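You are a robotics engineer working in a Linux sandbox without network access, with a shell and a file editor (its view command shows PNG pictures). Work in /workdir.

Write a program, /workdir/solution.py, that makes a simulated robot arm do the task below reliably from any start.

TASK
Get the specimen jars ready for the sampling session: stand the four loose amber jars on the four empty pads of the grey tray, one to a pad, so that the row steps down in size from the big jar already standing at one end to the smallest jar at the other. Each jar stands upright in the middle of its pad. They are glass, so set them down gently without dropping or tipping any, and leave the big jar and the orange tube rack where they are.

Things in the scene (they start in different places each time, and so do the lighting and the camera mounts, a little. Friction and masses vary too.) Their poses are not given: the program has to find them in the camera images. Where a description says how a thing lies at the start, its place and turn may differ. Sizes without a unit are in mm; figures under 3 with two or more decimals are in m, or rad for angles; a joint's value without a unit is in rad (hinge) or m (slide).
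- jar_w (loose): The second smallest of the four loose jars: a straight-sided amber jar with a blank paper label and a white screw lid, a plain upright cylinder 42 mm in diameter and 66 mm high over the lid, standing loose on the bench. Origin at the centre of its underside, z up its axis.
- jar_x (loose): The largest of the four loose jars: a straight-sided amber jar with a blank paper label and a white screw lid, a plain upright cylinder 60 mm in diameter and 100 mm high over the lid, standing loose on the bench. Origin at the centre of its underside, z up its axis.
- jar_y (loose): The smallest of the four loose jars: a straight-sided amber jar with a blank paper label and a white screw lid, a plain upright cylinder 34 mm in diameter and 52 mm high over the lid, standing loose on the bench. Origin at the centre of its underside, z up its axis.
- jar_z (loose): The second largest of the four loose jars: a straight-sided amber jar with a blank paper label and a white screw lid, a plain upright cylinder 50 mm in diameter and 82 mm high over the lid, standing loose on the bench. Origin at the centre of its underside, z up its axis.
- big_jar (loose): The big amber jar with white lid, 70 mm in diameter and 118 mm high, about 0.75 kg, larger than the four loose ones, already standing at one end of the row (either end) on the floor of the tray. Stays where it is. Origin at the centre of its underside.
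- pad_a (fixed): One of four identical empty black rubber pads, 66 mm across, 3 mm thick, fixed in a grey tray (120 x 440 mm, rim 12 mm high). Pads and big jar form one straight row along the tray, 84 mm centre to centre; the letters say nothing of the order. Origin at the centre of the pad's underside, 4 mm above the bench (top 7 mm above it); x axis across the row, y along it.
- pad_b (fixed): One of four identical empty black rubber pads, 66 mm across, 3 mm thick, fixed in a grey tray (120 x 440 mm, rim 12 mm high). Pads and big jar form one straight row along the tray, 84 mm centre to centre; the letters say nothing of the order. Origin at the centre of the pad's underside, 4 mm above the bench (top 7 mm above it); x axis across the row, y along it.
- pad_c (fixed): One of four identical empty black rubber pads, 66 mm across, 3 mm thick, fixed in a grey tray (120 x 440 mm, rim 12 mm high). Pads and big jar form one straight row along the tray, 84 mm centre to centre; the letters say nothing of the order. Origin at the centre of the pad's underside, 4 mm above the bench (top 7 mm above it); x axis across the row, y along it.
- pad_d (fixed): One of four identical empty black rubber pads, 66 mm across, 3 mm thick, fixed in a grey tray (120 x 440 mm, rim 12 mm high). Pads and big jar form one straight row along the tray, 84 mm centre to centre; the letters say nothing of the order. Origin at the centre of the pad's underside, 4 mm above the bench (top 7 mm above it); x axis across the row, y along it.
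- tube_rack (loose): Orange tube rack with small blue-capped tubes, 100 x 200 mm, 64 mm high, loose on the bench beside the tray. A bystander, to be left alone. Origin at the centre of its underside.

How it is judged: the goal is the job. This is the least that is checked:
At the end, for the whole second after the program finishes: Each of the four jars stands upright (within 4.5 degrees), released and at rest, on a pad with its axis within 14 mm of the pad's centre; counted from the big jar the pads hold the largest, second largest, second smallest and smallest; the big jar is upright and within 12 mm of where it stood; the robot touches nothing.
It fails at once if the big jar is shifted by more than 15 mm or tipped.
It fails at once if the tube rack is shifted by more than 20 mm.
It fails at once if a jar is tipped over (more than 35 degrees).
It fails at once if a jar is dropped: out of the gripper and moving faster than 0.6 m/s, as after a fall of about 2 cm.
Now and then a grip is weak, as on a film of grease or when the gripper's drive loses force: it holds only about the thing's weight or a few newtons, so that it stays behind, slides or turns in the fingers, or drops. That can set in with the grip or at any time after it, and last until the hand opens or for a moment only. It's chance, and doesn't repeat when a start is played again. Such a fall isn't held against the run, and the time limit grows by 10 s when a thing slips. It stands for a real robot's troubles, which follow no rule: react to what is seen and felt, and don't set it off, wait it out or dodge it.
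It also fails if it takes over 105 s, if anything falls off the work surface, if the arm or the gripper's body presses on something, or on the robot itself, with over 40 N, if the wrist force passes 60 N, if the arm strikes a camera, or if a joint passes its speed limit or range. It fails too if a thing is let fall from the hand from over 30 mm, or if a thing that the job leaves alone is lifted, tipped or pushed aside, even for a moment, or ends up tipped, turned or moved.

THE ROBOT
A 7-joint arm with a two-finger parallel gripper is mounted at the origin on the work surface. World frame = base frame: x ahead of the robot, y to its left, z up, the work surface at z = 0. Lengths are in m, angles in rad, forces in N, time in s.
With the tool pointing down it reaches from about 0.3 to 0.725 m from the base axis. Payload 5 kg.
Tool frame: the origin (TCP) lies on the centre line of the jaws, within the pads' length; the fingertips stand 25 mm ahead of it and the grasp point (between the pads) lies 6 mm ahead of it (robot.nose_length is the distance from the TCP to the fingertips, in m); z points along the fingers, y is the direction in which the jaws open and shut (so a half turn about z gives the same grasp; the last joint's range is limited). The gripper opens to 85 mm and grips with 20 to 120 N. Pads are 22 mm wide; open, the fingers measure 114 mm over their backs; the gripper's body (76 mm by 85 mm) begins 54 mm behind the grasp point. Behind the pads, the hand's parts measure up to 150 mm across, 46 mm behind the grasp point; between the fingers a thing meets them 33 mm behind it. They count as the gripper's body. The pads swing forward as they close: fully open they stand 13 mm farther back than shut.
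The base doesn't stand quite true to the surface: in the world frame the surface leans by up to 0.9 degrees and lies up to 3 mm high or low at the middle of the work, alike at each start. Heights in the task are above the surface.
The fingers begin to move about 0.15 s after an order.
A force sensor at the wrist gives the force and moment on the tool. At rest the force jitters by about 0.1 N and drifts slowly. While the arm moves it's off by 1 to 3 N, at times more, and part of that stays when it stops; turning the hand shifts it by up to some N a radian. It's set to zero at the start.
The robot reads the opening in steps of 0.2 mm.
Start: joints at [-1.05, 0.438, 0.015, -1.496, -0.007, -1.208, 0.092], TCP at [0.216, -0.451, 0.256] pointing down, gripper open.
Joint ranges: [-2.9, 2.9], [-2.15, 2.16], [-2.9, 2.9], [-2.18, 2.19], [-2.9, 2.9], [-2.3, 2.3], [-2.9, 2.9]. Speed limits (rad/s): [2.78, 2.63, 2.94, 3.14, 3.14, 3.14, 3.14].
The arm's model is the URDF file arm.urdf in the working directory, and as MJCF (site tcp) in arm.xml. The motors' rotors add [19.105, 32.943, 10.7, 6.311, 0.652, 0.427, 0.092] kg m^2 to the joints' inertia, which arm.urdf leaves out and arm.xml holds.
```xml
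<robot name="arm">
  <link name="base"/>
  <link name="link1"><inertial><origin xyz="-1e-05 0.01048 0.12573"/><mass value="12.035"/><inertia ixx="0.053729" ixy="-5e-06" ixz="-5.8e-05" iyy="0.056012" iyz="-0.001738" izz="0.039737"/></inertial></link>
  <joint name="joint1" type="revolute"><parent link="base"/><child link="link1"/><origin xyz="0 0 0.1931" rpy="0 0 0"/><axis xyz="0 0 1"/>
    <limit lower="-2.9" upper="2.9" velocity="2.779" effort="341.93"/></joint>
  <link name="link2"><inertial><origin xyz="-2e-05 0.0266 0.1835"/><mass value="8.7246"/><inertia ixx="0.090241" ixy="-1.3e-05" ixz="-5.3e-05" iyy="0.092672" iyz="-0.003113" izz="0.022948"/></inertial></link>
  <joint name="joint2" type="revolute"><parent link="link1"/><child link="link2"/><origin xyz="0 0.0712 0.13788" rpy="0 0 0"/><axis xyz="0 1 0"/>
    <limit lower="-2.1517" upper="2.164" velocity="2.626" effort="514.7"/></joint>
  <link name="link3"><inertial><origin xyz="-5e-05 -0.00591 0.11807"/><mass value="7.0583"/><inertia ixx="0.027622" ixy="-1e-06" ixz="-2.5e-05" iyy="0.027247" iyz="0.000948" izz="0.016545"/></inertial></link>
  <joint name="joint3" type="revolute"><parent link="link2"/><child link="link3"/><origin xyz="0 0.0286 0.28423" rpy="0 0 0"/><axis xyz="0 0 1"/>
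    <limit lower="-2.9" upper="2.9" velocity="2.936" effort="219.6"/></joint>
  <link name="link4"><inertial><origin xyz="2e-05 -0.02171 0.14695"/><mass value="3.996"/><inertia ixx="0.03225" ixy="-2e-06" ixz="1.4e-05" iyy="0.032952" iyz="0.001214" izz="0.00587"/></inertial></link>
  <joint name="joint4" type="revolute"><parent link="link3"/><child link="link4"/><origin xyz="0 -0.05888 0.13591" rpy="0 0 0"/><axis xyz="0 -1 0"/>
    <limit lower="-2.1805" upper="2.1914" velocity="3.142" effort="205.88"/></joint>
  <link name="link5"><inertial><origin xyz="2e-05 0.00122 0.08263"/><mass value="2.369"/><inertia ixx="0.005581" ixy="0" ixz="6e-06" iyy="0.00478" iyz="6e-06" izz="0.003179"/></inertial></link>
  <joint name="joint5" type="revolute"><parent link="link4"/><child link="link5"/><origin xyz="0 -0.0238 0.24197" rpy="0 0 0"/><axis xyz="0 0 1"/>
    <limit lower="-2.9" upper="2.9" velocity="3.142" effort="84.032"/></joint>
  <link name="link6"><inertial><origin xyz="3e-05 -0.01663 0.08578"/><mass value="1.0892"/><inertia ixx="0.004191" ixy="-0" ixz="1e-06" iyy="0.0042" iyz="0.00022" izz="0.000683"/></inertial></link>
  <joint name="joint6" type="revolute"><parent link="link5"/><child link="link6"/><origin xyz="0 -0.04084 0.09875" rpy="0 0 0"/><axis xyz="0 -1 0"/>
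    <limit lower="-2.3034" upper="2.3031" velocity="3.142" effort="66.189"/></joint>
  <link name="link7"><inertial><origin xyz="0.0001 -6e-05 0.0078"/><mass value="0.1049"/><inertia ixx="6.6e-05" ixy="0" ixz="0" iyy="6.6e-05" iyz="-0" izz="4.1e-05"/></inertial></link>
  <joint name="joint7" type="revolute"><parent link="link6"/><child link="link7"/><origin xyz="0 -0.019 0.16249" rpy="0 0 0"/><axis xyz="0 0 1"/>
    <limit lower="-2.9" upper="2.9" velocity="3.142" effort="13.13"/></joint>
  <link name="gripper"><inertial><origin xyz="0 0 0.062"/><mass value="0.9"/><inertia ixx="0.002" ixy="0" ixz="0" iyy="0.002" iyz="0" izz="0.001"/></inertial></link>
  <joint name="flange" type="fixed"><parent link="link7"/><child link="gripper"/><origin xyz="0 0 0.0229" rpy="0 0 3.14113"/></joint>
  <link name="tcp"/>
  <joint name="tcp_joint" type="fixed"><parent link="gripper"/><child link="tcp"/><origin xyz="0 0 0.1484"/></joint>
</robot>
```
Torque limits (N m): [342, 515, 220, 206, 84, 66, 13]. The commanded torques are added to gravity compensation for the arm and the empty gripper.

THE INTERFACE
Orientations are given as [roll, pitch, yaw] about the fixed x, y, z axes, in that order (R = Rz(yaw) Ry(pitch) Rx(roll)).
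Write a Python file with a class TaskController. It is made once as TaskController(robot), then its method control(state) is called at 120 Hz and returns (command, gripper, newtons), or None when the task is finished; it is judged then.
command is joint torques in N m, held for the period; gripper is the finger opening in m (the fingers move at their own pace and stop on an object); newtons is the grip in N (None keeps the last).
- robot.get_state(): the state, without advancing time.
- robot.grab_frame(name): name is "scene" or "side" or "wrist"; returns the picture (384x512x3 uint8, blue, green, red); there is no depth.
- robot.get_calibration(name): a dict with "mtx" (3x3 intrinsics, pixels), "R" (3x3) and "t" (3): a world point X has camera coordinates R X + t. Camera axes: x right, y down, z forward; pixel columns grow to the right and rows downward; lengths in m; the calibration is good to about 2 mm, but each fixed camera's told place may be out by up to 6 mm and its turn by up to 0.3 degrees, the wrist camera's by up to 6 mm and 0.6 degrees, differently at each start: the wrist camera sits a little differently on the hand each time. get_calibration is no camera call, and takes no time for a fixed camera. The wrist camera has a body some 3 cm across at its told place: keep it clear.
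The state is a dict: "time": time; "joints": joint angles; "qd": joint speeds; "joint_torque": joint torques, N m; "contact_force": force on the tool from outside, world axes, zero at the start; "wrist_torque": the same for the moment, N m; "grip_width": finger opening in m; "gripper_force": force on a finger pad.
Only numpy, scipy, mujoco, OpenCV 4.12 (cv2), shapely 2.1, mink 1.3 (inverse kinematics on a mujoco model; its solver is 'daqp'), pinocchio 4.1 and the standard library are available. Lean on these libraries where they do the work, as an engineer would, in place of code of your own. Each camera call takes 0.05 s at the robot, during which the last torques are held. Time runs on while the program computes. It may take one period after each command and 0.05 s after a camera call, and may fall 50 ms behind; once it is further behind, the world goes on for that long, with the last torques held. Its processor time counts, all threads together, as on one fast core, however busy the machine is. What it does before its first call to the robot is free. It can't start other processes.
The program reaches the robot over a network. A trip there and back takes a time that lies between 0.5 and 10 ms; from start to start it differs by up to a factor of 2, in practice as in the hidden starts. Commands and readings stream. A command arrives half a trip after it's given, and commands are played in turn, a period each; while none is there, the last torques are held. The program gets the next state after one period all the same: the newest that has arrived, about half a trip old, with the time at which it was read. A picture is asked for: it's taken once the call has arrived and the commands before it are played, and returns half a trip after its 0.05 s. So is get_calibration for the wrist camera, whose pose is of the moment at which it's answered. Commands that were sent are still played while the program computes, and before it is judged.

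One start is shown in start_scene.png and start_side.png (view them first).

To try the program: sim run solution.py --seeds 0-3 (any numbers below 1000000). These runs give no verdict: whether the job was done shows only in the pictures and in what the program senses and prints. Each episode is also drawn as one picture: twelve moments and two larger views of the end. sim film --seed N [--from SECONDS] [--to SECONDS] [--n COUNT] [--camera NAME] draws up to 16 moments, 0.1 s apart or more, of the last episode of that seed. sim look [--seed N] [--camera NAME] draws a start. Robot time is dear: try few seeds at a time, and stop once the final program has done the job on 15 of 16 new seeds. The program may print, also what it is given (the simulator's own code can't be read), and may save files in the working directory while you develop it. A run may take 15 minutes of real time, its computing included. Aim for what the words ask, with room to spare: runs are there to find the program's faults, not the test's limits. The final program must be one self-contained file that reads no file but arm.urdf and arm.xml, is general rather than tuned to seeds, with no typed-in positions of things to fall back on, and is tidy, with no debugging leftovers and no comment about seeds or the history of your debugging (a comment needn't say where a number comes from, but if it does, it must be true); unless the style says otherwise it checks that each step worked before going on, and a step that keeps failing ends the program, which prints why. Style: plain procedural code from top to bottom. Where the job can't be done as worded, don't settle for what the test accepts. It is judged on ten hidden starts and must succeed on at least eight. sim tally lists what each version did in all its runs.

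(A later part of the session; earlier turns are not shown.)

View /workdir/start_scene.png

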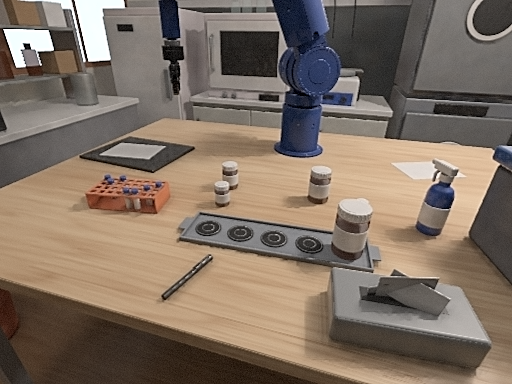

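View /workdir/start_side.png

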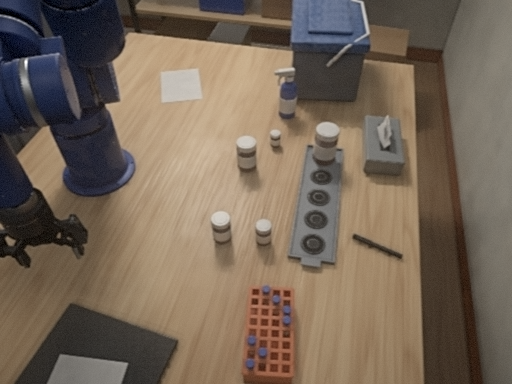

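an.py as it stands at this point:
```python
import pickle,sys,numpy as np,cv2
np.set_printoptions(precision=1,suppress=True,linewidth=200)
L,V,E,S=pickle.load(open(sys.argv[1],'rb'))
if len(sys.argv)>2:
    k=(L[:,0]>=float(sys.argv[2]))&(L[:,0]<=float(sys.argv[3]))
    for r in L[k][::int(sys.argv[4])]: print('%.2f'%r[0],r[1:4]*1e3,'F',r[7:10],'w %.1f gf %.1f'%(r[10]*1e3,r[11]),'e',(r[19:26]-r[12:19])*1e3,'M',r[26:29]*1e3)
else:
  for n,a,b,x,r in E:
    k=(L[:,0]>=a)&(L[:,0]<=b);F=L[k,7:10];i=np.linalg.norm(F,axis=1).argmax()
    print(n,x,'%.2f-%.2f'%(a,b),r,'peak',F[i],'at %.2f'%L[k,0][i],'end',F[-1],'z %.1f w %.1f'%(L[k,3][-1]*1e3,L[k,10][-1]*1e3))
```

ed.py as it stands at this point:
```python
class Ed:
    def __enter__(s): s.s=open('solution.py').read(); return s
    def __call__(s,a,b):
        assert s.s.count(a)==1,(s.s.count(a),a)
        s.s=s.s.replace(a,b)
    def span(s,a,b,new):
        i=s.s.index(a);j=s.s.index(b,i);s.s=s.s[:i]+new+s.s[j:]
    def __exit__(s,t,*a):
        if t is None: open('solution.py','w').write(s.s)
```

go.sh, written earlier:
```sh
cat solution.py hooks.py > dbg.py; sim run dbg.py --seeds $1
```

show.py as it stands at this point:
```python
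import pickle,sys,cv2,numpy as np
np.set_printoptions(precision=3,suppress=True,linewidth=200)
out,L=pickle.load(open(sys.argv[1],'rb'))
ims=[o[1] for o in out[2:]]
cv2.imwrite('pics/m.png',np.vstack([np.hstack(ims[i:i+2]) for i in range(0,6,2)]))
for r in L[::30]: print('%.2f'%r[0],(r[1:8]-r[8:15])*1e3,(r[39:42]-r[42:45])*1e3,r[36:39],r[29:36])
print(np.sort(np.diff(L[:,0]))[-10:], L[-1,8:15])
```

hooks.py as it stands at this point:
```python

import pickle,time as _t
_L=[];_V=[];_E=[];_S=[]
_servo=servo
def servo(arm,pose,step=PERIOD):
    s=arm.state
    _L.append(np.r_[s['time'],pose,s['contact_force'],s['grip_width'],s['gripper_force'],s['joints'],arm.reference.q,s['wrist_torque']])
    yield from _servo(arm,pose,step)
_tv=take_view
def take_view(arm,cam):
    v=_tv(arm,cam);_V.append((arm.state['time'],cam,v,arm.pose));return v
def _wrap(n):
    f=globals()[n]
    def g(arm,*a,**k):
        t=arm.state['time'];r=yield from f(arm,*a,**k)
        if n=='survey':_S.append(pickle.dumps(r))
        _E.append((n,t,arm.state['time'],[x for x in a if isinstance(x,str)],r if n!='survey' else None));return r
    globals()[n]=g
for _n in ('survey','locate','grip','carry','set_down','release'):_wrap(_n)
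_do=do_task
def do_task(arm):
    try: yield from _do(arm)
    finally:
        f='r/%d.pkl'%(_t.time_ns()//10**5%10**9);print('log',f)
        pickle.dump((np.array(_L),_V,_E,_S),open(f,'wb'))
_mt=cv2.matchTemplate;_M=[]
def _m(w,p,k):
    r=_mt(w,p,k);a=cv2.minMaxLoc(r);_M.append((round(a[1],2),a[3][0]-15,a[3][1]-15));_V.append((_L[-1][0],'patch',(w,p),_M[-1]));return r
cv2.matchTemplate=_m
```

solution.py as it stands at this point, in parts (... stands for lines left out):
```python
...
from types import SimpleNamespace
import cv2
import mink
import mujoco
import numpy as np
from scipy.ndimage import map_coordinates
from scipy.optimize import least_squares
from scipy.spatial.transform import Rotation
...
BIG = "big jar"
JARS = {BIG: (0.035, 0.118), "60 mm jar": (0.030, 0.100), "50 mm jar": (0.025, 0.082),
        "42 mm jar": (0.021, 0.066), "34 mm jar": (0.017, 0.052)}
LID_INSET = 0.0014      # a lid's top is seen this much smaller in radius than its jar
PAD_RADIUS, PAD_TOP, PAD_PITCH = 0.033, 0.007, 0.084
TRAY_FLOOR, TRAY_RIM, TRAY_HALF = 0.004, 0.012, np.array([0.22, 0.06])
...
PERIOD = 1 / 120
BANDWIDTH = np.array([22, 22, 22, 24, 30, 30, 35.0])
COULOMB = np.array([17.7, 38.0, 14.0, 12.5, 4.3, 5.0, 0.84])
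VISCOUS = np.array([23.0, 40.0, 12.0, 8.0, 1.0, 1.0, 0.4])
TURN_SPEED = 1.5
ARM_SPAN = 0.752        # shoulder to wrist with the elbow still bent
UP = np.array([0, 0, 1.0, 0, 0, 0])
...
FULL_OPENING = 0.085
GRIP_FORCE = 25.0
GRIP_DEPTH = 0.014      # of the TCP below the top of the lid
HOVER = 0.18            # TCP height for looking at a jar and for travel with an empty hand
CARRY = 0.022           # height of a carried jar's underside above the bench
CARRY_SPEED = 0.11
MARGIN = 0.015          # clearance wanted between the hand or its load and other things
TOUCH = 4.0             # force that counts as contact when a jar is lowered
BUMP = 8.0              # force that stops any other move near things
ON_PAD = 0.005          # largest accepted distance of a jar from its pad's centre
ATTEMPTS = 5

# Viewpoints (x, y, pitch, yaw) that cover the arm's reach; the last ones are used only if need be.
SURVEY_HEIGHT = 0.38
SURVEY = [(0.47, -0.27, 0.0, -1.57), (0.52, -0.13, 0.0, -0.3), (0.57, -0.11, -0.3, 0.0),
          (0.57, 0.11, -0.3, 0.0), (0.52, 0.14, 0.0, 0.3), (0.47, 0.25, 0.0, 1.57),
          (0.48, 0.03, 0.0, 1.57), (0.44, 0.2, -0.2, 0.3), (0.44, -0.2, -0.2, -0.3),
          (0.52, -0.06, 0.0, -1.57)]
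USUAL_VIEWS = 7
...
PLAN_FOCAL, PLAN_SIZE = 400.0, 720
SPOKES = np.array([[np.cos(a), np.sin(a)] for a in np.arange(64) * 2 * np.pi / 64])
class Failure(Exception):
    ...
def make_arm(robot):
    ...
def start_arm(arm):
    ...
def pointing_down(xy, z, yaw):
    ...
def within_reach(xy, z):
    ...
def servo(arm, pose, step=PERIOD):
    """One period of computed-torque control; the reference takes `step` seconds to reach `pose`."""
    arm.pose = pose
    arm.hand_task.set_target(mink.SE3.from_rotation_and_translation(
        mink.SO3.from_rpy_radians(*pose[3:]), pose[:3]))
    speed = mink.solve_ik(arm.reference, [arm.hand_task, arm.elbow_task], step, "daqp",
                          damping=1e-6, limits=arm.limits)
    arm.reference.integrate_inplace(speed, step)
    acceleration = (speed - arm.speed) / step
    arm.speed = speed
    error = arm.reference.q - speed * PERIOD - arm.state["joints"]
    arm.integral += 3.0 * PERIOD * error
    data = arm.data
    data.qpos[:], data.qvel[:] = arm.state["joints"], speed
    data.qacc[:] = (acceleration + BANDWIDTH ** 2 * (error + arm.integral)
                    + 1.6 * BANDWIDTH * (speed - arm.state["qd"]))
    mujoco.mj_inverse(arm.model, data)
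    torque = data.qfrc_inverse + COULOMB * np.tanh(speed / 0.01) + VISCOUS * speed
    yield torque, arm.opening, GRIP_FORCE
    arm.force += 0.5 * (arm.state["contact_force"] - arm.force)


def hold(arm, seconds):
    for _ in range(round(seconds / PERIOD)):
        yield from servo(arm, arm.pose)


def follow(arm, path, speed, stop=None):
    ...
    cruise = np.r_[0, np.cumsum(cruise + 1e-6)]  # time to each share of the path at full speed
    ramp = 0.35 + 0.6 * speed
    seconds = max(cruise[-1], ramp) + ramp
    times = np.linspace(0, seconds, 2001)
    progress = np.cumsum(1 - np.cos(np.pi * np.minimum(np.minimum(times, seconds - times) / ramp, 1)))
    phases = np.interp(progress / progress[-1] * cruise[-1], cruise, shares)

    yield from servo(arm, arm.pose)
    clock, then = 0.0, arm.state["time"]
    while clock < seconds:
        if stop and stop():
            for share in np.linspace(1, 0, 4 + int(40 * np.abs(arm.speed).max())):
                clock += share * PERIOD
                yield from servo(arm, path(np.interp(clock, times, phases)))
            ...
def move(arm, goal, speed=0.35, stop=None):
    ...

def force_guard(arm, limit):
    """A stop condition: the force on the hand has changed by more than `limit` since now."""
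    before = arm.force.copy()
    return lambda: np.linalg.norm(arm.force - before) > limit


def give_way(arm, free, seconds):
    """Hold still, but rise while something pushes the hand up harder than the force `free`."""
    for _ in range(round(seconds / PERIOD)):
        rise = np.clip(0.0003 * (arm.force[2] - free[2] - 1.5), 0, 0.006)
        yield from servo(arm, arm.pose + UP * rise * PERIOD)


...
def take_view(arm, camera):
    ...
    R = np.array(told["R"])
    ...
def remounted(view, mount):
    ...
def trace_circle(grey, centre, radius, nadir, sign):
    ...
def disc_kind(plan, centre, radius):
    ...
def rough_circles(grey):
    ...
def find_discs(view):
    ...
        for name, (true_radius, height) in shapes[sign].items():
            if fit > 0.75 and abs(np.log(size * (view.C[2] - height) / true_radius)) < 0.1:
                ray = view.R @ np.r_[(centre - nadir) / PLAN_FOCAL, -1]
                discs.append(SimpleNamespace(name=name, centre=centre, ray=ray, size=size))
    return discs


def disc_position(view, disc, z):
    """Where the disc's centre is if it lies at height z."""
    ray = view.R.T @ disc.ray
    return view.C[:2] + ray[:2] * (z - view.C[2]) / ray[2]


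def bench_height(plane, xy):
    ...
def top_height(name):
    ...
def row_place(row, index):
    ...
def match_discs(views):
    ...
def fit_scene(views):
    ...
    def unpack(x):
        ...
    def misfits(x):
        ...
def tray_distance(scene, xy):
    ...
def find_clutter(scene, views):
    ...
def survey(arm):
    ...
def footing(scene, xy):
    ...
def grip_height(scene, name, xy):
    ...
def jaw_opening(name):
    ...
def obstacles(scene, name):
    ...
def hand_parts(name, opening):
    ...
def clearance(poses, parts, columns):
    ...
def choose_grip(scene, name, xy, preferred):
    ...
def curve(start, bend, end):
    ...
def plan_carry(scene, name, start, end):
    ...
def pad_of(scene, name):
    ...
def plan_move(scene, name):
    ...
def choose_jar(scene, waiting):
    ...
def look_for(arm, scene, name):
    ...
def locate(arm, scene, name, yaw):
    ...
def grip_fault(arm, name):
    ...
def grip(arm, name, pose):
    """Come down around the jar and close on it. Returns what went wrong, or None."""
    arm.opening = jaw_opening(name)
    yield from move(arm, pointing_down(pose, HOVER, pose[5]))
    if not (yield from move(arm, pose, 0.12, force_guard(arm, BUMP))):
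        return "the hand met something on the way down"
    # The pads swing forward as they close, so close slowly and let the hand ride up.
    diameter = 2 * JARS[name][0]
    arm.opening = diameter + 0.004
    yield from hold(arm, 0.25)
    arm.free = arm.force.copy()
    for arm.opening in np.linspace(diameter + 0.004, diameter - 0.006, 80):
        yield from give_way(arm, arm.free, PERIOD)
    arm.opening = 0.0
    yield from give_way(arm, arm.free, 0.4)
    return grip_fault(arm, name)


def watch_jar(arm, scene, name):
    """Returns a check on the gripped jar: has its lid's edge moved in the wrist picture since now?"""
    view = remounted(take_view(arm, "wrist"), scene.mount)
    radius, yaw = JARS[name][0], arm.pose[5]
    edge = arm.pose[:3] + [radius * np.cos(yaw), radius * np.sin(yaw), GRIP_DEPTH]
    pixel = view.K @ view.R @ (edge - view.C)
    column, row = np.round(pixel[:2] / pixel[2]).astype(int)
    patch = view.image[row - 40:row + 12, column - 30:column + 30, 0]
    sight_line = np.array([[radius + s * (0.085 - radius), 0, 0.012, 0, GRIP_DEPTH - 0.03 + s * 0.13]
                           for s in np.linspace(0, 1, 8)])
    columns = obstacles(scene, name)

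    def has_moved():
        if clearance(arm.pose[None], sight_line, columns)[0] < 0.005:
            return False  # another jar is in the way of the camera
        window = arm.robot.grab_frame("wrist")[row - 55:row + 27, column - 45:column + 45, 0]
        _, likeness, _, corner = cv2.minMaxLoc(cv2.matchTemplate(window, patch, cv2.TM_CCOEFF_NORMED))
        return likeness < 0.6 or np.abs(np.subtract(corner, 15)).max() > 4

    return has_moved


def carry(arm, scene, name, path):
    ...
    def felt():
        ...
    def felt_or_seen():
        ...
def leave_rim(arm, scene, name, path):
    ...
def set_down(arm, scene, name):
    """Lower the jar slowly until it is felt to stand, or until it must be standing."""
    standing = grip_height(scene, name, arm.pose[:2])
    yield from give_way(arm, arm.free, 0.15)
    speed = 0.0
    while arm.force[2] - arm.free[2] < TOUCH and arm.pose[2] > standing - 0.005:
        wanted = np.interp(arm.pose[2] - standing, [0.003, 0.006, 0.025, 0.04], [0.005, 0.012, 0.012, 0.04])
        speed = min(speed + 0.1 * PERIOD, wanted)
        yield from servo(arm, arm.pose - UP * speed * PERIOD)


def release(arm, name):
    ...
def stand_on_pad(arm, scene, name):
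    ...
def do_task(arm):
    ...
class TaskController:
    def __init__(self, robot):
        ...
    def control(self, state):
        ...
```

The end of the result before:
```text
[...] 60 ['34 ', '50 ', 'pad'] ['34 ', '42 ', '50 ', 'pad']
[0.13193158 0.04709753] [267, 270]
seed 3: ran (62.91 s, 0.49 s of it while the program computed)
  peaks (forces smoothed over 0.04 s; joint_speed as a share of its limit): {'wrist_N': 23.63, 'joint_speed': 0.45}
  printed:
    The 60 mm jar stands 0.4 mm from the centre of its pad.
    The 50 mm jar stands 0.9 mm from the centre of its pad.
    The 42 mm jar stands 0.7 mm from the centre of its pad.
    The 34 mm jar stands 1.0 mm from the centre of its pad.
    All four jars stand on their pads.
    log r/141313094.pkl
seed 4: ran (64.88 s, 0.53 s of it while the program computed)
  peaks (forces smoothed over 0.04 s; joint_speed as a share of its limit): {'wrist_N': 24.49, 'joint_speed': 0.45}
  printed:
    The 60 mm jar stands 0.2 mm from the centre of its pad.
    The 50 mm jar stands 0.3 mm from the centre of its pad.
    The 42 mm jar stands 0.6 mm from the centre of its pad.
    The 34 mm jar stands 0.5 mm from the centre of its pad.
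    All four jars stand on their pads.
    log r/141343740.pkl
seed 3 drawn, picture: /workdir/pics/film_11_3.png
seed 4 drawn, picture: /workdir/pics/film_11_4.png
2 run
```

```bash
cd /workdir; python3 an.py r/141313094.pkl; python3 - <<'E'
import pickle,cv2,numpy as np
rows=[]
for f in ('r/141313094.pkl','r/141343740.pkl'):
    L,V,E,S=pickle.load(open(f,'rb'))
    P=[v for v in V if v[1]=='patch'];print([p[3] for p in P]); 
    rows.append(np.hstack([P[i][2][0] for i in np.linspace(0,len(P)-1,10).astype(int)]))
    for n,a,b,x,r in E:
        if n=='carry':
            k=(L[:,0]>a+.9)&(L[:,0]<b);print(x,np.abs(L[k,19:26]-L[k,12:19]).max(0).round(4),L[k,7:10].min(0).round(1),L[k,7:10].max(0).round(1),L[k,11].min(),L[k,11].max())
cv2.imwrite('pics/m.png',cv2.resize(np.vstack(rows),None,fx=2,fy=2))
E
python3 - <<'E'
import pickle,os
L,V,E,S=pickle.load(open('/workdir/r/141313094.pkl','rb'))
e=[e for e in E if e[0]=='grip'][0];os.system('python3 an.py r/141313094.pkl %f %f 3'%(e[2]-1.0,e[2]+.3))
E
```

View /workdir/pics/m.png

```text
survey [] 0.00-11.18 None peak [-0.8 -2.1 -0.9] at 10.62 end [-0.7 -0.4 -0.3] z 380.0 w 85.0
locate ['60 mm jar'] 11.18-12.71 None peak [-1.4 -0.7  0.4] at 11.46 end [-0.6 -0.4 -0.4] z 180.0 w 85.0
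grip ['60 mm jar'] 12.71-16.45 None peak [-7.1  0.2 27. ] at 15.90 end [-0.6 -0.5 -2.5] z 86.3 w 58.9
carry ['60 mm jar'] 16.45-20.21 None peak [-5.4  0.7 -3.3] at 17.57 end [-0.7 -0.5 -2.4] z 105.9 w 58.9
set_down ['60 mm jar'] 20.21-22.09 None peak [-1.2  0.8  5.7] at 22.09 end [-1.2  0.8  5.7] z 91.1 w 58.9
release ['60 mm jar'] 22.09-23.44 None peak [-0.6  0.9  7.9] at 22.11 end [-0.2 -0.4  0. ] z 180.0 w 85.0
locate ['60 mm jar'] 23.44-23.59 None peak [-0.4 -0.7 -0.4] at 23.58 end [-0.4 -0.4 -0.4] z 180.0 w 85.0
locate ['50 mm jar'] 23.59-24.94 None peak [-2.  -1.   0.2] at 24.43 end [-0.4 -0.3 -0.4] z 180.0 w 85.0
grip ['50 mm jar'] 24.94-28.82 None peak [-4.3  4.2 23.5] at 28.29 end [-0.7 -0.2 -1.8] z 69.2 w 49.0
carry ['50 mm jar'] 28.82-31.80 None peak [-6.4 -2.9 -1.8] at 29.96 end [-0.4 -0.4 -1.6] z 87.4 w 49.0
set_down ['50 mm jar'] 31.80-33.62 None peak [-1.4 -0.9  7.4] at 33.62 end [-1.4 -0.9  7.4] z 73.0 w 49.0
release ['50 mm jar'] 33.62-35.03 None peak [-1.5 -0.9 10.3] at 33.63 end [-0.5 -0.6 -0.3] z 180.0 w 78.1
locate ['50 mm jar'] 35.03-35.18 None peak [-0.7 -0.7 -0. ] at 35.12 end [-0.3 -0.5 -0.4] z 180.0 w 78.1
locate ['42 mm jar'] 35.18-36.83 None peak [-1.8 -1.7  0.1] at 36.46 end [-0.5 -0.5  0.2] z 180.0 w 78.1
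grip ['42 mm jar'] 36.83-40.84 None peak [-3.5  3.6 22. ] at 40.32 end [-0.9 -0.9  1.7] z 54.4 w 41.1
carry ['42 mm jar'] 40.84-45.58 None peak [-3.8  0.7 -1.3] at 43.08 end [-0.9 -0.4 -0.8] z 70.9 w 41.1
set_down ['42 mm jar'] 45.58-47.27 None peak [-1.1  0.9  6.5] at 47.27 end [-1.1  0.9  6.5] z 57.1 w 41.1
release ['42 mm jar'] 47.27-48.77 None peak [-1.4  1.  10.3] at 47.29 end [-0.7 -0.5  0. ] z 180.0 w 70.0
locate ['42 mm jar'] 48.77-48.92 None peak [-0.7 -0.5  0. ] at 48.77 end [-0.8 -0.2 -0.1] z 180.0 w 70.0
locate ['34 mm jar'] 48.92-50.44 None peak [-2.2  0.1 -0.5] at 50.04 end [-0.5 -0.2 -0.2] z 180.0 w 70.0
grip ['34 mm jar'] 50.44-54.58 None peak [-4.8 -0.9 19.3] at 54.05 end [-0.5 -0.5 -0.5] z 37.6 w 33.3
carry ['34 mm jar'] 54.58-57.77 None peak [-3.9 -0.8 -1.6] at 55.73 end [-0.4 -0.4 -0.4] z 56.5 w 33.3
set_down ['34 mm jar'] 57.77-59.62 None peak [-1.3 -0.1  6.6] at 59.62 end [-1.3 -0.1  6.6] z 41.9 w 33.3
release ['34 mm jar'] 59.62-61.18 None peak [-0.9  0.3  9.8] at 59.63 end [-0.6 -0.3  0.2] z 180.0 w 61.9
locate ['34 mm jar'] 61.18-61.33 None peak [-0.9 -0.7 -0. ] at 61.20 end [-0.7 -0.4 -0.1] z 180.0 w 61.9
[(1.0, 0, 0), (1.0, 0, 0), (1.0, 0, 0), (1.0, 0, 0), (1.0, 0, 0), (0.99, 0, 0), (0.99, 0, 0), (0.99, 0, 0), (0.99, 0, 0), (0.99, 0, 0), (0.99, 0, 0), (0.99, 0, 0), (0.99, 0, 0), (0.98, 0, 0), (0.98, 0, 0), (0.98, 0, 0), (0.98, 0, 0), (0.98, 0, 0), (0.98, 0, 0), (1.0, 0, 0), (1.0, 0, 0), (1.0, 0, 0), (1.0, 0, 0), (1.0, 0, 0), (1.0, 0, 0), (1.0, 0, 0), (1.0, 0, 0), (1.0, 0, 0), (1.0, 0, 0), (1.0, 0, 0), (0.99, 0, 0), (0.99, 0, 0), (0.99, 0, 0), (1.0, 0, 0), (1.0, 0, 0), (1.0, 0, 0), (1.0, 0, 0), (1.0, 0, 0), (1.0, 0, 0), (1.0, 0, 0), (1.0, 0, 0), (1.0, 0, 0), (0.99, 0, 0), (0.99, 0, 0), (0.99, 0, 0), (0.99, 0, 0), (0.99, 0, 0), (0.99, 0, 0), (0.99, 0, 0), (0.99, 0, 0), (0.99, 0, 0), (0.99, 0, 0), (0.99, 0, 0), (0.99, 0, 0), (0.99, 0, 0), (0.99, 0, 0), (0.99, 0, 0), (0.99, 0, 0), (1.0, 0, 0), (1.0, 0, 0), (1.0, 0, 0), (1.0, 0, 0), (1.0, 0, 0),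 (0.99, 0, 0), (0.99, 0, 0), (0.99, 0, 0), (0.99, 0, 0), (0.99, 0, 0), (0.99, 0, 0), (0.99, 0, 0), (0.98, 0, 0), (0.98, 0, 0), (0.98, 0, 0)]
['60 mm jar'] [0.0129 0.0105 0.0005 0.0214 0.0017 0.011  0.0137] [-5.4 -2.9 -3.6] [ 3.1  1.8 -1.6] 27.420431971549988 27.658556699752808
['50 mm jar'] [0.0106 0.0126 0.0005 0.026  0.0015 0.0137 0.0117] [-6.4 -3.  -2.6] [ 3.   0.9 -0.7] 26.113382577896118 26.248654425144196
['42 mm jar'] [0.0172 0.0129 0.0006 0.0273 0.0017 0.0148 0.018 ] [-3.8 -3.4 -2. ] [ 3.4  1.2 -0.1] 25.37387251853943 25.46015202999115
['34 mm jar'] [0.0122 0.0111 0.0004 0.0241 0.0026 0.0132 0.0114] [-3.9 -2.3 -1.7] [2.  1.9 0.1] 24.89512413740158 24.957463145256042
[(0.99, 0, 0), (0.99, 0, 0), (0.99, 0, 0), (0.99, 0, 0), (0.99, 0, 0), (0.98, 0, 0), (0.98, 0, 0), (0.97, 0, 0), (0.94, 0, 0), (0.93, 1, 0), (0.91, 0, 0), (0.89, 0, 1), (0.87, 0, 1), (0.87, 0, 1), (0.85, 0, 1), (0.86, 0, 1), (0.87, 0, 1), (0.88, 0, 1), (1.0, 0, 0), (1.0, 0, 0), (1.0, 0, 0), (0.99, 0, 0), (0.99, 0, 0), (0.99, 0, 0), (0.99, 0, 0), (0.99, 0, 0), (0.99, 0, 0), (0.98, 0, 0), (0.97, 0, 0), (0.94, 1, 0), (0.92, 1, 0), (0.88, 0, 1), (0.88, 0, 1), (0.88, 1, 1), (0.87, 0, 1), (0.88, 1, 1), (0.88, 1, 1), (0.89, 1, 1), (0.9, 1, 1), (0.9, 0, 1), (0.89, 0, 1), (0.86, 0, 1), (0.86, 0, 1), (1.0, 0, 0), (1.0, 0, 0), (1.0, 0, 0), (1.0, 0, 0), (0.99, 0, 0), (0.99, 0, 0), (0.99, 0, 0), (0.99, 0, 0), (0.99, 0, 0), (0.99, 0, 0), (0.98, 0, 0), (0.98, 0, 0), (0.98, 0, 0), (0.98, 0, 0), (0.98, 0, 0), (0.98, 0, 0), (0.99, 0, 0), (0.99, 0, 0), (0.99, 0, 0), (0.99, 0, 0), (0.99, 0, 0), (0.99, 0, 0), (0.98, 0, 0), (0.97, 0, 0), (0.96, 0, 0), (0.97, 0, 0), (0.96, 0, 0), (0.95, 0, 0), (0.94, 0, 0), (0.93, 0, 0), (0.93, 0, 0), (0.91, 0, 0), (0.91, 0, 0), (0.9, 0, 0), (0.91, 0, 0), (0.9, 0, 0), (0.89, 0, 0), (0.87, 0, 0), (0.84, 0, 0), (0.82, 0, 1), (0.82, 0, 1)]
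['60 mm jar'] [0.0135 0.009  0.0006 0.0181 0.0014 0.0093 0.0051] [ 0.  -3.  -3.8] [ 3.2  3.6 -1.8] 27.505366802215576 27.5706946849823
['50 mm jar'] [0.0187 0.0131 0.0007 0.0274 0.002  0.0146 0.0191] [-1.5 -1.7 -2.3] [ 5.3  3.6 -0.2] 26.083913147449493 26.225738525390625
['42 mm jar'] [0.0096 0.0106 0.0005 0.0227 0.002  0.0121 0.0106] [-1.8 -1.1 -2.1] [4.4 2.5 0.1] 25.383464097976685 25.468871891498566
['34 mm jar'] [0.0161 0.0129 0.0004 0.028  0.0026 0.0152 0.016 ] [-1.1 -1.4 -1.9] [4.5 3.4 0.1] 24.89740401506424 24.978544414043427
15.45 [436.8  87.6  84.8] F [-0.8 -0.5 -0.3] w 64.9 gf 0.0 e [-0.   0.4  0.2 -0.4  0.   0.4  0. ] M [-9.6  3.8 10.7]
15.47 [436.8  87.6  84.8] F [-0.8 -0.5 -0.1] w 64.2 gf 0.0 e [-0.   0.4  0.2 -0.5  0.   0.4  0. ] M [-12.4   9.5   2.6]
15.50 [436.8  87.6  84.8] F [-0.6 -0.3 -0.1] w 64.0 gf 0.0 e [ 0.   0.4  0.2 -0.4  0.   0.4  0. ] M [-2.7 -0.8 13.1]
15.53 [436.8  87.6  84.8] F [-0.6 -0.5 -0.1] w 64.0 gf 0.0 e [-0.   0.3  0.2 -0.4  0.   0.4  0. ] M [-2.1  0.2 -2.9]
15.55 [436.8  87.6  84.8] F [-0.6 -0.5 -0.3] w 64.0 gf 0.0 e [-0.   0.4  0.2 -0.4  0.   0.4  0. ] M [-11.1  17.6  -0.5]
15.57 [436.8  87.6  84.8] F [-0.6 -0.6 -0.3] w 63.8 gf 0.0 e [-0.   0.3  0.2 -0.4  0.   0.4  0. ] M [-10.6  11.7   8.2]
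15.60 [436.8  87.6  84.8] F [-0.6 -0.2 -0.4] w 63.3 gf 0.0 e [ 0.   0.3  0.2 -0.4  0.   0.4  0. ] M [-3.2  8.4  1.9]
15.62 [436.8  87.6  84.8] F [-0.5 -0.6 -0.1] w 63.1 gf 0.0 e [-0.   0.4  0.2 -0.4  0.   0.4  0. ] M [-1.2  9.   5. ]
15.65 [436.8  87.6  84.8] F [-0.4 -0.5 -0.3] w 62.6 gf 0.0 e [-0.   0.4  0.2 -0.4  0.   0.4  0. ] M [-10.1  15.2   8.2]
15.68 [436.8  87.6  84.8] F [-0.7 -0.5 -0.3] w 62.4 gf 0.0 e [ 0.   0.4  0.2 -0.4  0.   0.4  0. ] M [-3.4  6.7 16.9]
15.70 [436.8  87.6  84.8] F [-0.6 -0.5 -0.2] w 61.9 gf 0.0 e [-0.   0.4  0.2 -0.4  0.   0.4  0.1] M [-7.9  5.1  3.2]
15.72 [436.8  87.6  84.8] F [-1.5 -0.6  0.6] w 61.4 gf 0.4 e [ 0.   0.4  0.2 -0.4  0.   0.4  0. ] M [ -7.6 196.6  -8.7]
15.75 [436.8  87.6  84.8] F [-1.6 -0.7  1. ] w 61.2 gf 0.5 e [ 0.   0.4  0.2 -0.4  0.   0.4  0. ] M [-27.6 243.2   3.9]
15.78 [436.8  87.6  84.8] F [-2.  -0.5  1.2] w 60.8 gf 0.6 e [ 0.   0.4  0.2 -0.4  0.   0.4  0. ] M [-21.8 292.2  -2.8]
15.80 [436.8  87.6  84.8] F [-1.8 -0.7  1.1] w 60.3 gf 0.6 e [ 0.   0.4  0.2 -0.4  0.   0.4  0. ] M [-13.4 250.2   8.2]
15.82 [436.8  87.6  84.8] F [-1.7 -0.8  1.3] w 60.1 gf 0.7 e [-0.   0.4  0.2 -0.4  0.   0.4  0. ] M [-19.5 237.2   0.1]
15.85 [436.8  87.6  84.8] F [-3.4 -0.2  9.6] w 59.6 gf 6.4 e [-0.   0.4  0.2 -0.4  0.   0.4  0. ] M [  9.  631.4   2.4]
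15.88 [436.8  87.6  84.9] F [-4.9 -0.2 18.2] w 59.4 gf 13.2 e [-0.   0.3  0.2 -0.4  0.1  0.3  0. ] M [  47.8 1011.6    1.2]
15.90 [436.8  87.6  85.1] F [-7.1  0.2 27. ] w 59.1 gf 20.4 e [-0.   0.1  0.2 -0.4  0.1  0.   0. ] M [  97.3 1382.8   -3.5]
15.93 [436.8  87.6  85.2] F [-0.9  1.5 24.4] w 59.1 gf 21.3 e [-0.  -0.2  0.2 -0.4  0.1  0.1 -0. ] M [360.7 162.5  -1.3]
15.95 [436.8  87.6  85.4] F [-0.3  1.8 24.5] w 59.1 gf 21.4 e [-0.  -0.5  0.2 -0.3  0.1 -0.3  0. ] M [387.9  60.4   7.4]
15.97 [436.8  87.6  85.5] F [-0.1  1.6 23.2] w 59.1 gf 21.5 e [-0.  -0.7  0.2 -0.2  0.1 -0.7 -0. ] M [370.7  48.4  -4.3]
16.00 [436.8  87.6  85.7] F [-0.4  1.  16.4] w 59.1 gf 23.2 e [ 0.  -0.8  0.2 -0.   0.1 -1.  -0. ] M [275.3 131.8   1. ]
16.02 [436.8  87.6  85.8] F [-1.3  0.4  9.9] w 59.1 gf 24.6 e [-0.  -0.9  0.2  0.1  0.1 -1.3 -0. ] M [184.7 214.    6.2]
16.05 [436.8  87.6  85.8] F [-1.   0.5 10.4] w 59.1 gf 24.7 e [-0.  -1.   0.2  0.1  0.1 -1.5 -0. ] M [189.8 229.4 -10.3]
16.07 [436.8  87.6  85.9] F [-1.   0.7  9.9] w 59.1 gf 24.7 e [-0.  -1.1  0.2  0.2  0.1 -1.7 -0. ] M [181.8 227.    1.5]
16.10 [436.8  87.6  86. ] F [-0.8  0.7 10.1] w 59.1 gf 24.7 e [-0.  -1.2  0.2  0.3  0.1 -1.8 -0. ] M [192.5 217.1   2.6]
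16.12 [436.8  87.6  86. ] F [-0.8  0.5 10.2] w 59.1 gf 24.7 e [ 0.  -1.4  0.2  0.3  0.1 -2.  -0. ] M [185.2 219.    8. ]
16.15 [436.8  87.6  86.1] F [-0.8  0.7 10.2] w 59.1 gf 24.7 e [-0.  -1.5  0.2  0.3  0.2 -2.2 -0.1] M [189.  235.3   0.1]
16.18 [436.8  87.6  86.1] F [-0.8  0.3  7.2] w 58.9 gf 25.1 e [-0.  -1.6  0.2  0.4  0.1 -2.3 -0.1] M [150.9 228.8  -0.5]
16.20 [436.8  87.6  86.2] F [-1.4 -0.1  2.5] w 58.9 gf 26.3 e [-0.  -1.5  0.2  0.4  0.1 -2.4 -0.1] M [ 67.  303.    5.4]
16.23 [436.8  87.6  86.2] F [-1.5  0.   3.1] w 58.9 gf 26.3 e [-0.  -1.5  0.2  0.5  0.1 -2.5 -0.1] M [ 71.7 311.9   1.9]
16.25 [436.8  87.6  86.2] F [-1.4 -0.   2.9] w 58.9 gf 26.3 e [-0.  -1.6  0.2  0.5  0.1 -2.5 -0.1] M [ 71.1 307.9  -0.7]
16.27 [436.8  87.6  86.2] F [-1.4 -0.   2.9] w 58.9 gf 26.3 e [ 0.  -1.6  0.2  0.5  0.1 -2.5 -0.1] M [ 80.4 302.3  -6.5]
16.30 [436.8  87.6  86.2] F [-1.2 -0.1  3.1] w 58.9 gf 26.3 e [-0.  -1.6  0.2  0.5  0.1 -2.6 -0. ] M [ 74.3 305.2   8.2]
16.32 [436.8  87.6  86.2] F [-1.7  0.1  3. ] w 58.9 gf 26.3 e [-0.  -1.6  0.2  0.5  0.2 -2.6 -0.1] M [ 72.5 311.3  -4.7]
16.35 [436.8  87.6  86.2] F [-1.2  0.1  2.9] w 58.9 gf 26.3 e [-0.  -1.6  0.2  0.5  0.2 -2.6 -0.1] M [ 78.5 317.4   8.4]
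16.38 [436.8  87.6  86.3] F [-1.4 -0.1  3.1] w 58.9 gf 26.3 e [-0.  -1.7  0.2  0.5  0.1 -2.7 -0.1] M [ 76.9 314.3   1.3]
16.40 [436.8  87.6  86.3] F [-1.6 -0.3  1.8] w 58.9 gf 26.3 e [ 0.  -1.7  0.2  0.5  0.1 -2.7 -0.1] M [ 60.5 295.9  -0.2]
16.43 [436.8  87.6  86.3] F [-1.1 -0.8 -2.4] w 58.9 gf 27.3 e [-0.  -1.5  0.2  0.6  0.2 -2.7 -0.1] M [-18.4  74.2   3.5]
16.45 [436.8  87.6  86.3] F [-0.6 -0.5 -2.5] w 58.9 gf 27.4 e [-0.  -1.4  0.2  0.5  0.2 -2.7 -0.1] M [-3.1 15.1  5.5]
16.54 [436.8  87.6  86.3] F [-0.8 -0.6 -2.5] w 58.9 gf 27.4 e [ 0.  -1.2  0.2  0.5  0.2 -2.7 -0.1] M [-18.4  14.4   1.3]
16.57 [436.8  87.6  86.3] F [-0.5 -0.4 -2.6] w 58.9 gf 27.4 e [-0.  -1.1  0.2  0.5  0.1 -2.8 -0.1] M [-6.2 12.1  0.5]
16.59 [436.8  87.6  86.4] F [-0.9 -0.5 -2.9] w 58.9 gf 27.4 e [ 0.  -1.   0.2  0.6  0.1 -2.9 -0.1] M [-13.   31.5   3. ]
16.62 [436.8  87.6  86.5] F [ 0.8  0.  -2.8] w 58.9 gf 27.4 e [ 0.  -0.6  0.1  0.7  0.2 -2.8 -0.1] M [  38.1 -148.5    3.1]
16.64 [436.8  87.6  86.8] F [-1.1 -0.3 -2.5] w 58.9 gf 27.4 e [-0.  -0.1  0.2  0.8  0.2 -0.8 -0.1] M [-2.3 28.7  6.2]
16.67 [436.8  87.6  87.2] F [-1.2 -0.8 -2.3] w 58.9 gf 27.4 e [-0.   0.5  0.2  1.   0.2  1.2 -0.1] M [-35.8  69.6   3.3]
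16.69 [436.8  87.6  87.7] F [-1.6 -1.  -3.1] w 58.9 gf 27.4 e [-0.   0.9  0.2  1.3  0.2  2.2 -0.2] M [-26.1 106.8   7. ]
16.72 [436.8  87.6  88.3] F [-0.7 -0.8 -2.7] w 58.9 gf 27.4 e [-0.   1.1  0.2  1.2  0.3  2.6 -0.2] M [-8.5 38.3 10.1]
16.74 [436.8  87.6  89. ] F [-0.5 -0.8 -2.9] w 58.9 gf 27.4 e [ 0.   1.2  0.1  0.9  0.3  2.6 -0.2] M [-2.6 10.9 -6.8]
```

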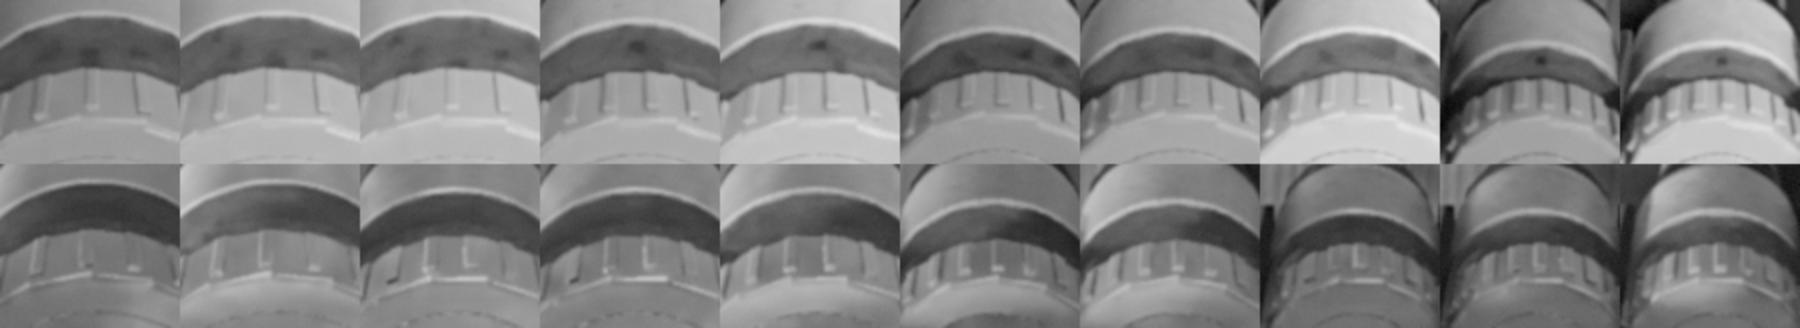

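```bash
cd /workdir; python3 - <<'E'
from ed import Ed
with Ed() as e:
    e.span("def servo(","    arm.integral +=",'''def advance(arm, pose):
    """Move the joint reference on by one period, to `pose`; returns its acceleration."""
    arm.pose, before = pose, arm.speed
    arm.hand_task.set_target(mink.SE3.from_rotation_and_translation(
        mink.SO3.from_rpy_radians(*pose[3:]), pose[:3]))
    arm.speed = mink.solve_ik(arm.reference, [arm.hand_task, arm.elbow_task], PERIOD, "daqp",
                              damping=1e-6, limits=arm.limits)
    arm.reference.integrate_inplace(arm.speed, PERIOD)
    return (arm.speed - before) / PERIOD


def servo(arm, pose):
    """One period of computed-torque control towards `pose`."""
    acceleration = advance(arm, pose)
    speed = arm.speed
    error = arm.reference.q - speed * PERIOD - arm.state["joints"]
''')
    e("np.tanh(speed / 0.01)","np.tanh(speed / 0.006)")
    e.span("    yield from servo(arm, arm.pose)\n    clock","def move(",'''    def pose_at(time):
        return path(np.interp(time, times, phases))

    yield from servo(arm, arm.pose)
    clock, started = 0.0, arm.state["time"]
    while clock < seconds:
        halt = stop and stop()
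        while clock < arm.state["time"] - started - 1.5 * PERIOD:  # periods spent on a picture
            clock += PERIOD
            advance(arm, pose_at(clock))
        if halt:
            for share in np.linspace(1, 0, 4 + int(30 * np.abs(arm.speed).max())):
                clock += share * PERIOD
                yield from servo(arm, pose_at(clock))
            return False
        clock += PERIOD
        yield from servo(arm, pose_at(clock))
    return True


''')
    e('''        window = arm.robot.grab_frame("wrist")[row - 55:row + 27, column - 45:column + 45, 0]
''','''        window = detail(arm.robot.grab_frame("wrist")[row - 55:row + 27, column - 45:column + 45])
        arm.state = arm.robot.get_state()
''')
    e("patch = view.image[row - 40:row + 12, column - 30:column + 30, 0]","patch = detail(view.image[row - 55:row + 27, column - 45:column + 45])[15:-15, 15:-15]")
    e("likeness < 0.6","likeness < 0.5")
    e("def disc_position",'''def detail(image):
    """The picture's edges, without its slow changes of brightness."""
    grey = np.log(image[..., 0].astype(np.float32) + 10)
    return cv2.GaussianBlur(grey, (0, 0), 1.5) - cv2.GaussianBlur(grey, (0, 0), 6)


def disc_position''')
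    e.span("    # The pads swing","    return grip_fault",'''    diameter = 2 * JARS[name][0]
    arm.opening = diameter + 0.002
    yield from hold(arm, 0.25)
    arm.free = arm.force.copy()
    # The pads swing forward as they close, so close slowly and let the hand rise meanwhile.
    for opening in np.linspace(diameter + 0.002, diameter - 0.004, 84):
        arm.opening = opening
        yield from servo(arm, arm.pose + UP * 0.003 * PERIOD)
    arm.opening = 0.0
    yield from give_way(arm, 0.3)
''')
    e("def give_way(arm, free, seconds):","def give_way(arm, seconds):")
    e("pushes the hand up harder than the force `free`.","pushes the hand up.")
    e("arm.force[2] - free[2] - 1.5","arm.force[2] - arm.free[2] - 1.5")
    e("give_way(arm, arm.free, 0.15)","give_way(arm, 0.15)")
    e("BUMP = 8.0  ","BUMP = 10.0 ")
E
sed -i 's/def servo(arm,pose,step=PERIOD)/def servo(arm,pose)/; s/_servo(arm,pose,step)/_servo(arm,pose)/' hooks.py
cat > sm.py <<'E'
import pickle,sys,numpy as np,glob,os
np.set_printoptions(precision=1,suppress=True,linewidth=200)
for f in sorted(glob.glob('r/*.pkl'),key=os.path.getmtime)[-int(sys.argv[1]):]:
    L,V,E,S=pickle.load(open(f,'rb'));P=np.array([v[3] for v in V if v[1]=='patch']);o={}
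    for n,a,b,x,r in E:
        k=(L[:,0]>a+(.9 if n=='carry' else 0))&(L[:,0]<=b)
        if k.any(): o.setdefault(n,[]).append(np.linalg.norm(L[k,7:10]-L[np.searchsorted(L[:,0],a),7:10]*(n=='carry'),axis=1).max())
    k=L[:,3]<0.17
    print(f,'views',sum(1 for v in V if v[1]=='wrist' and v[3][2]>.37),'high looks',sum(1 for v in V if v[1]=='wrist' and .2<v[3][2]<.37),'like %.2f'%P[:,0].min(),'shift',abs(P[:,1:]).max(),{n:np.array(o[n]) for n in ('grip','carry','release')},'e',np.abs(L[k,19:26]-L[k,12:19]).max(0)*1e3, 'q4',np.degrees([L[:,15].min(),L[:,15].max()]))
E
sh go.sh 5-8; python3 sm.py 4
```

```text
seed 5: ran (71.39 s, 0.69 s of it while the program computed)
  peaks (forces smoothed over 0.04 s; joint_speed as a share of its limit): {'wrist_N': 7.42, 'joint_speed': 0.65}
  printed:
    The 60 mm jar stands 0.1 mm from the centre of its pad.
    The 50 mm jar stands 1.8 mm from the centre of its pad.
    The 42 mm jar stands 0.2 mm from the centre of its pad.
    The 34 mm jar stands 0.2 mm from the centre of its pad.
    All four jars stand on their pads.
    log r/142573823.pkl
seed 6: ran (61.1 s, 0.33 s of it while the program computed)
  peaks (forces smoothed over 0.04 s; joint_speed as a share of its limit): {'wrist_N': 9.04, 'joint_speed': 0.48}
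  printed:
    The 60 mm jar stands 0.4 mm from the centre of its pad.
    The 50 mm jar stands 1.6 mm from the centre of its pad.
    The 42 mm jar stands 1.5 mm from the centre of its pad.
    The 34 mm jar stands 0.4 mm from the centre of its pad.
    All four jars stand on their pads.
    log r/142443995.pkl
seed 7: ran (66.17 s, 0.61 s of it while the program computed)
  peaks (forces smoothed over 0.04 s; joint_speed as a share of its limit): {'wrist_N': 8.39, 'joint_speed': 0.45}
  printed:
    The 60 mm jar stands 1.4 mm from the centre of its pad.
    The 50 mm jar stands 0.5 mm from the centre of its pad.
    The 42 mm jar stands 0.4 mm from the centre of its pad.
    The 34 mm jar stands 1.2 mm from the centre of its pad.
    All four jars stand on their pads.
    log r/142535173.pkl
seed 8: ran (60.86 s, 0.43 s of it while the program computed)
  peaks (forces smoothed over 0.04 s; joint_speed as a share of its limit): {'wrist_N': 10.02, 'joint_speed': 0.45}
  printed:
    The 60 mm jar stands 0.3 mm from the centre of its pad.
    The 50 mm jar stands 0.4 mm from the centre of its pad.
    The 42 mm jar stands 0.1 mm from the centre of its pad.
    The 34 mm jar stands 0.7 mm from the centre of its pad.
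    All four jars stand on their pads.
    log r/142588586.pkl
seed 5 drawn, picture: /workdir/pics/film_15_5.png
seed 6 drawn, picture: /workdir/pics/film_15_6.png
seed 7 drawn, picture: /workdir/pics/film_15_7.png
seed 8 drawn, picture: /workdir/pics/film_15_8.png
4 run
r/142443995.pkl views 7 high looks 0 like 0.87 shift 1.0 {'grip': array([3.3, 2.6, 2.6, 2.9]), 'carry': array([3.2, 3.4, 1.8, 1.8]), 'release': array([ 8.8,  9.6,  9.3, 10.4])} e [1.2 1.8 0.7 2.  4.7 3.4 8.8] q4 [-107.6  -45.1]
r/142535173.pkl views 7 high looks 1 like 0.69 shift 1.0 {'grip': array([3. , 2.1, 2. , 1.9]), 'carry': array([3.3, 1.8, 1.7, 2.7]), 'release': array([ 4. , 10. , 10. ,  9.9])} e [1.8 1.6 0.7 1.9 3.9 3.3 4.3] q4 [-112.1  -50. ]
r/142573823.pkl views 10 high looks 0 like 0.90 shift 0.0 {'grip': array([3. , 2.2, 2.2, 2. ]), 'carry': array([2.4, 2.2, 1.3, 1.5]), 'release': array([8.6, 4.6, 8.2, 8.2])} e [1.5 1.7 0.6 2.3 5.  3.3 5.6] q4 [-110.2  -53.4]
r/142588586.pkl views 7 high looks 0 like 0.96 shift 0.0 {'grip': array([4. , 3.5, 3.6, 3.4]), 'carry': array([3.4, 1.8, 4.2, 1.8]), 'release': array([ 9.9, 11.1, 11. , 11.5])} e [1.8 1.8 1.1 2.1 4.  6.2 6.4] q4 [-111.8  -59.7]
```

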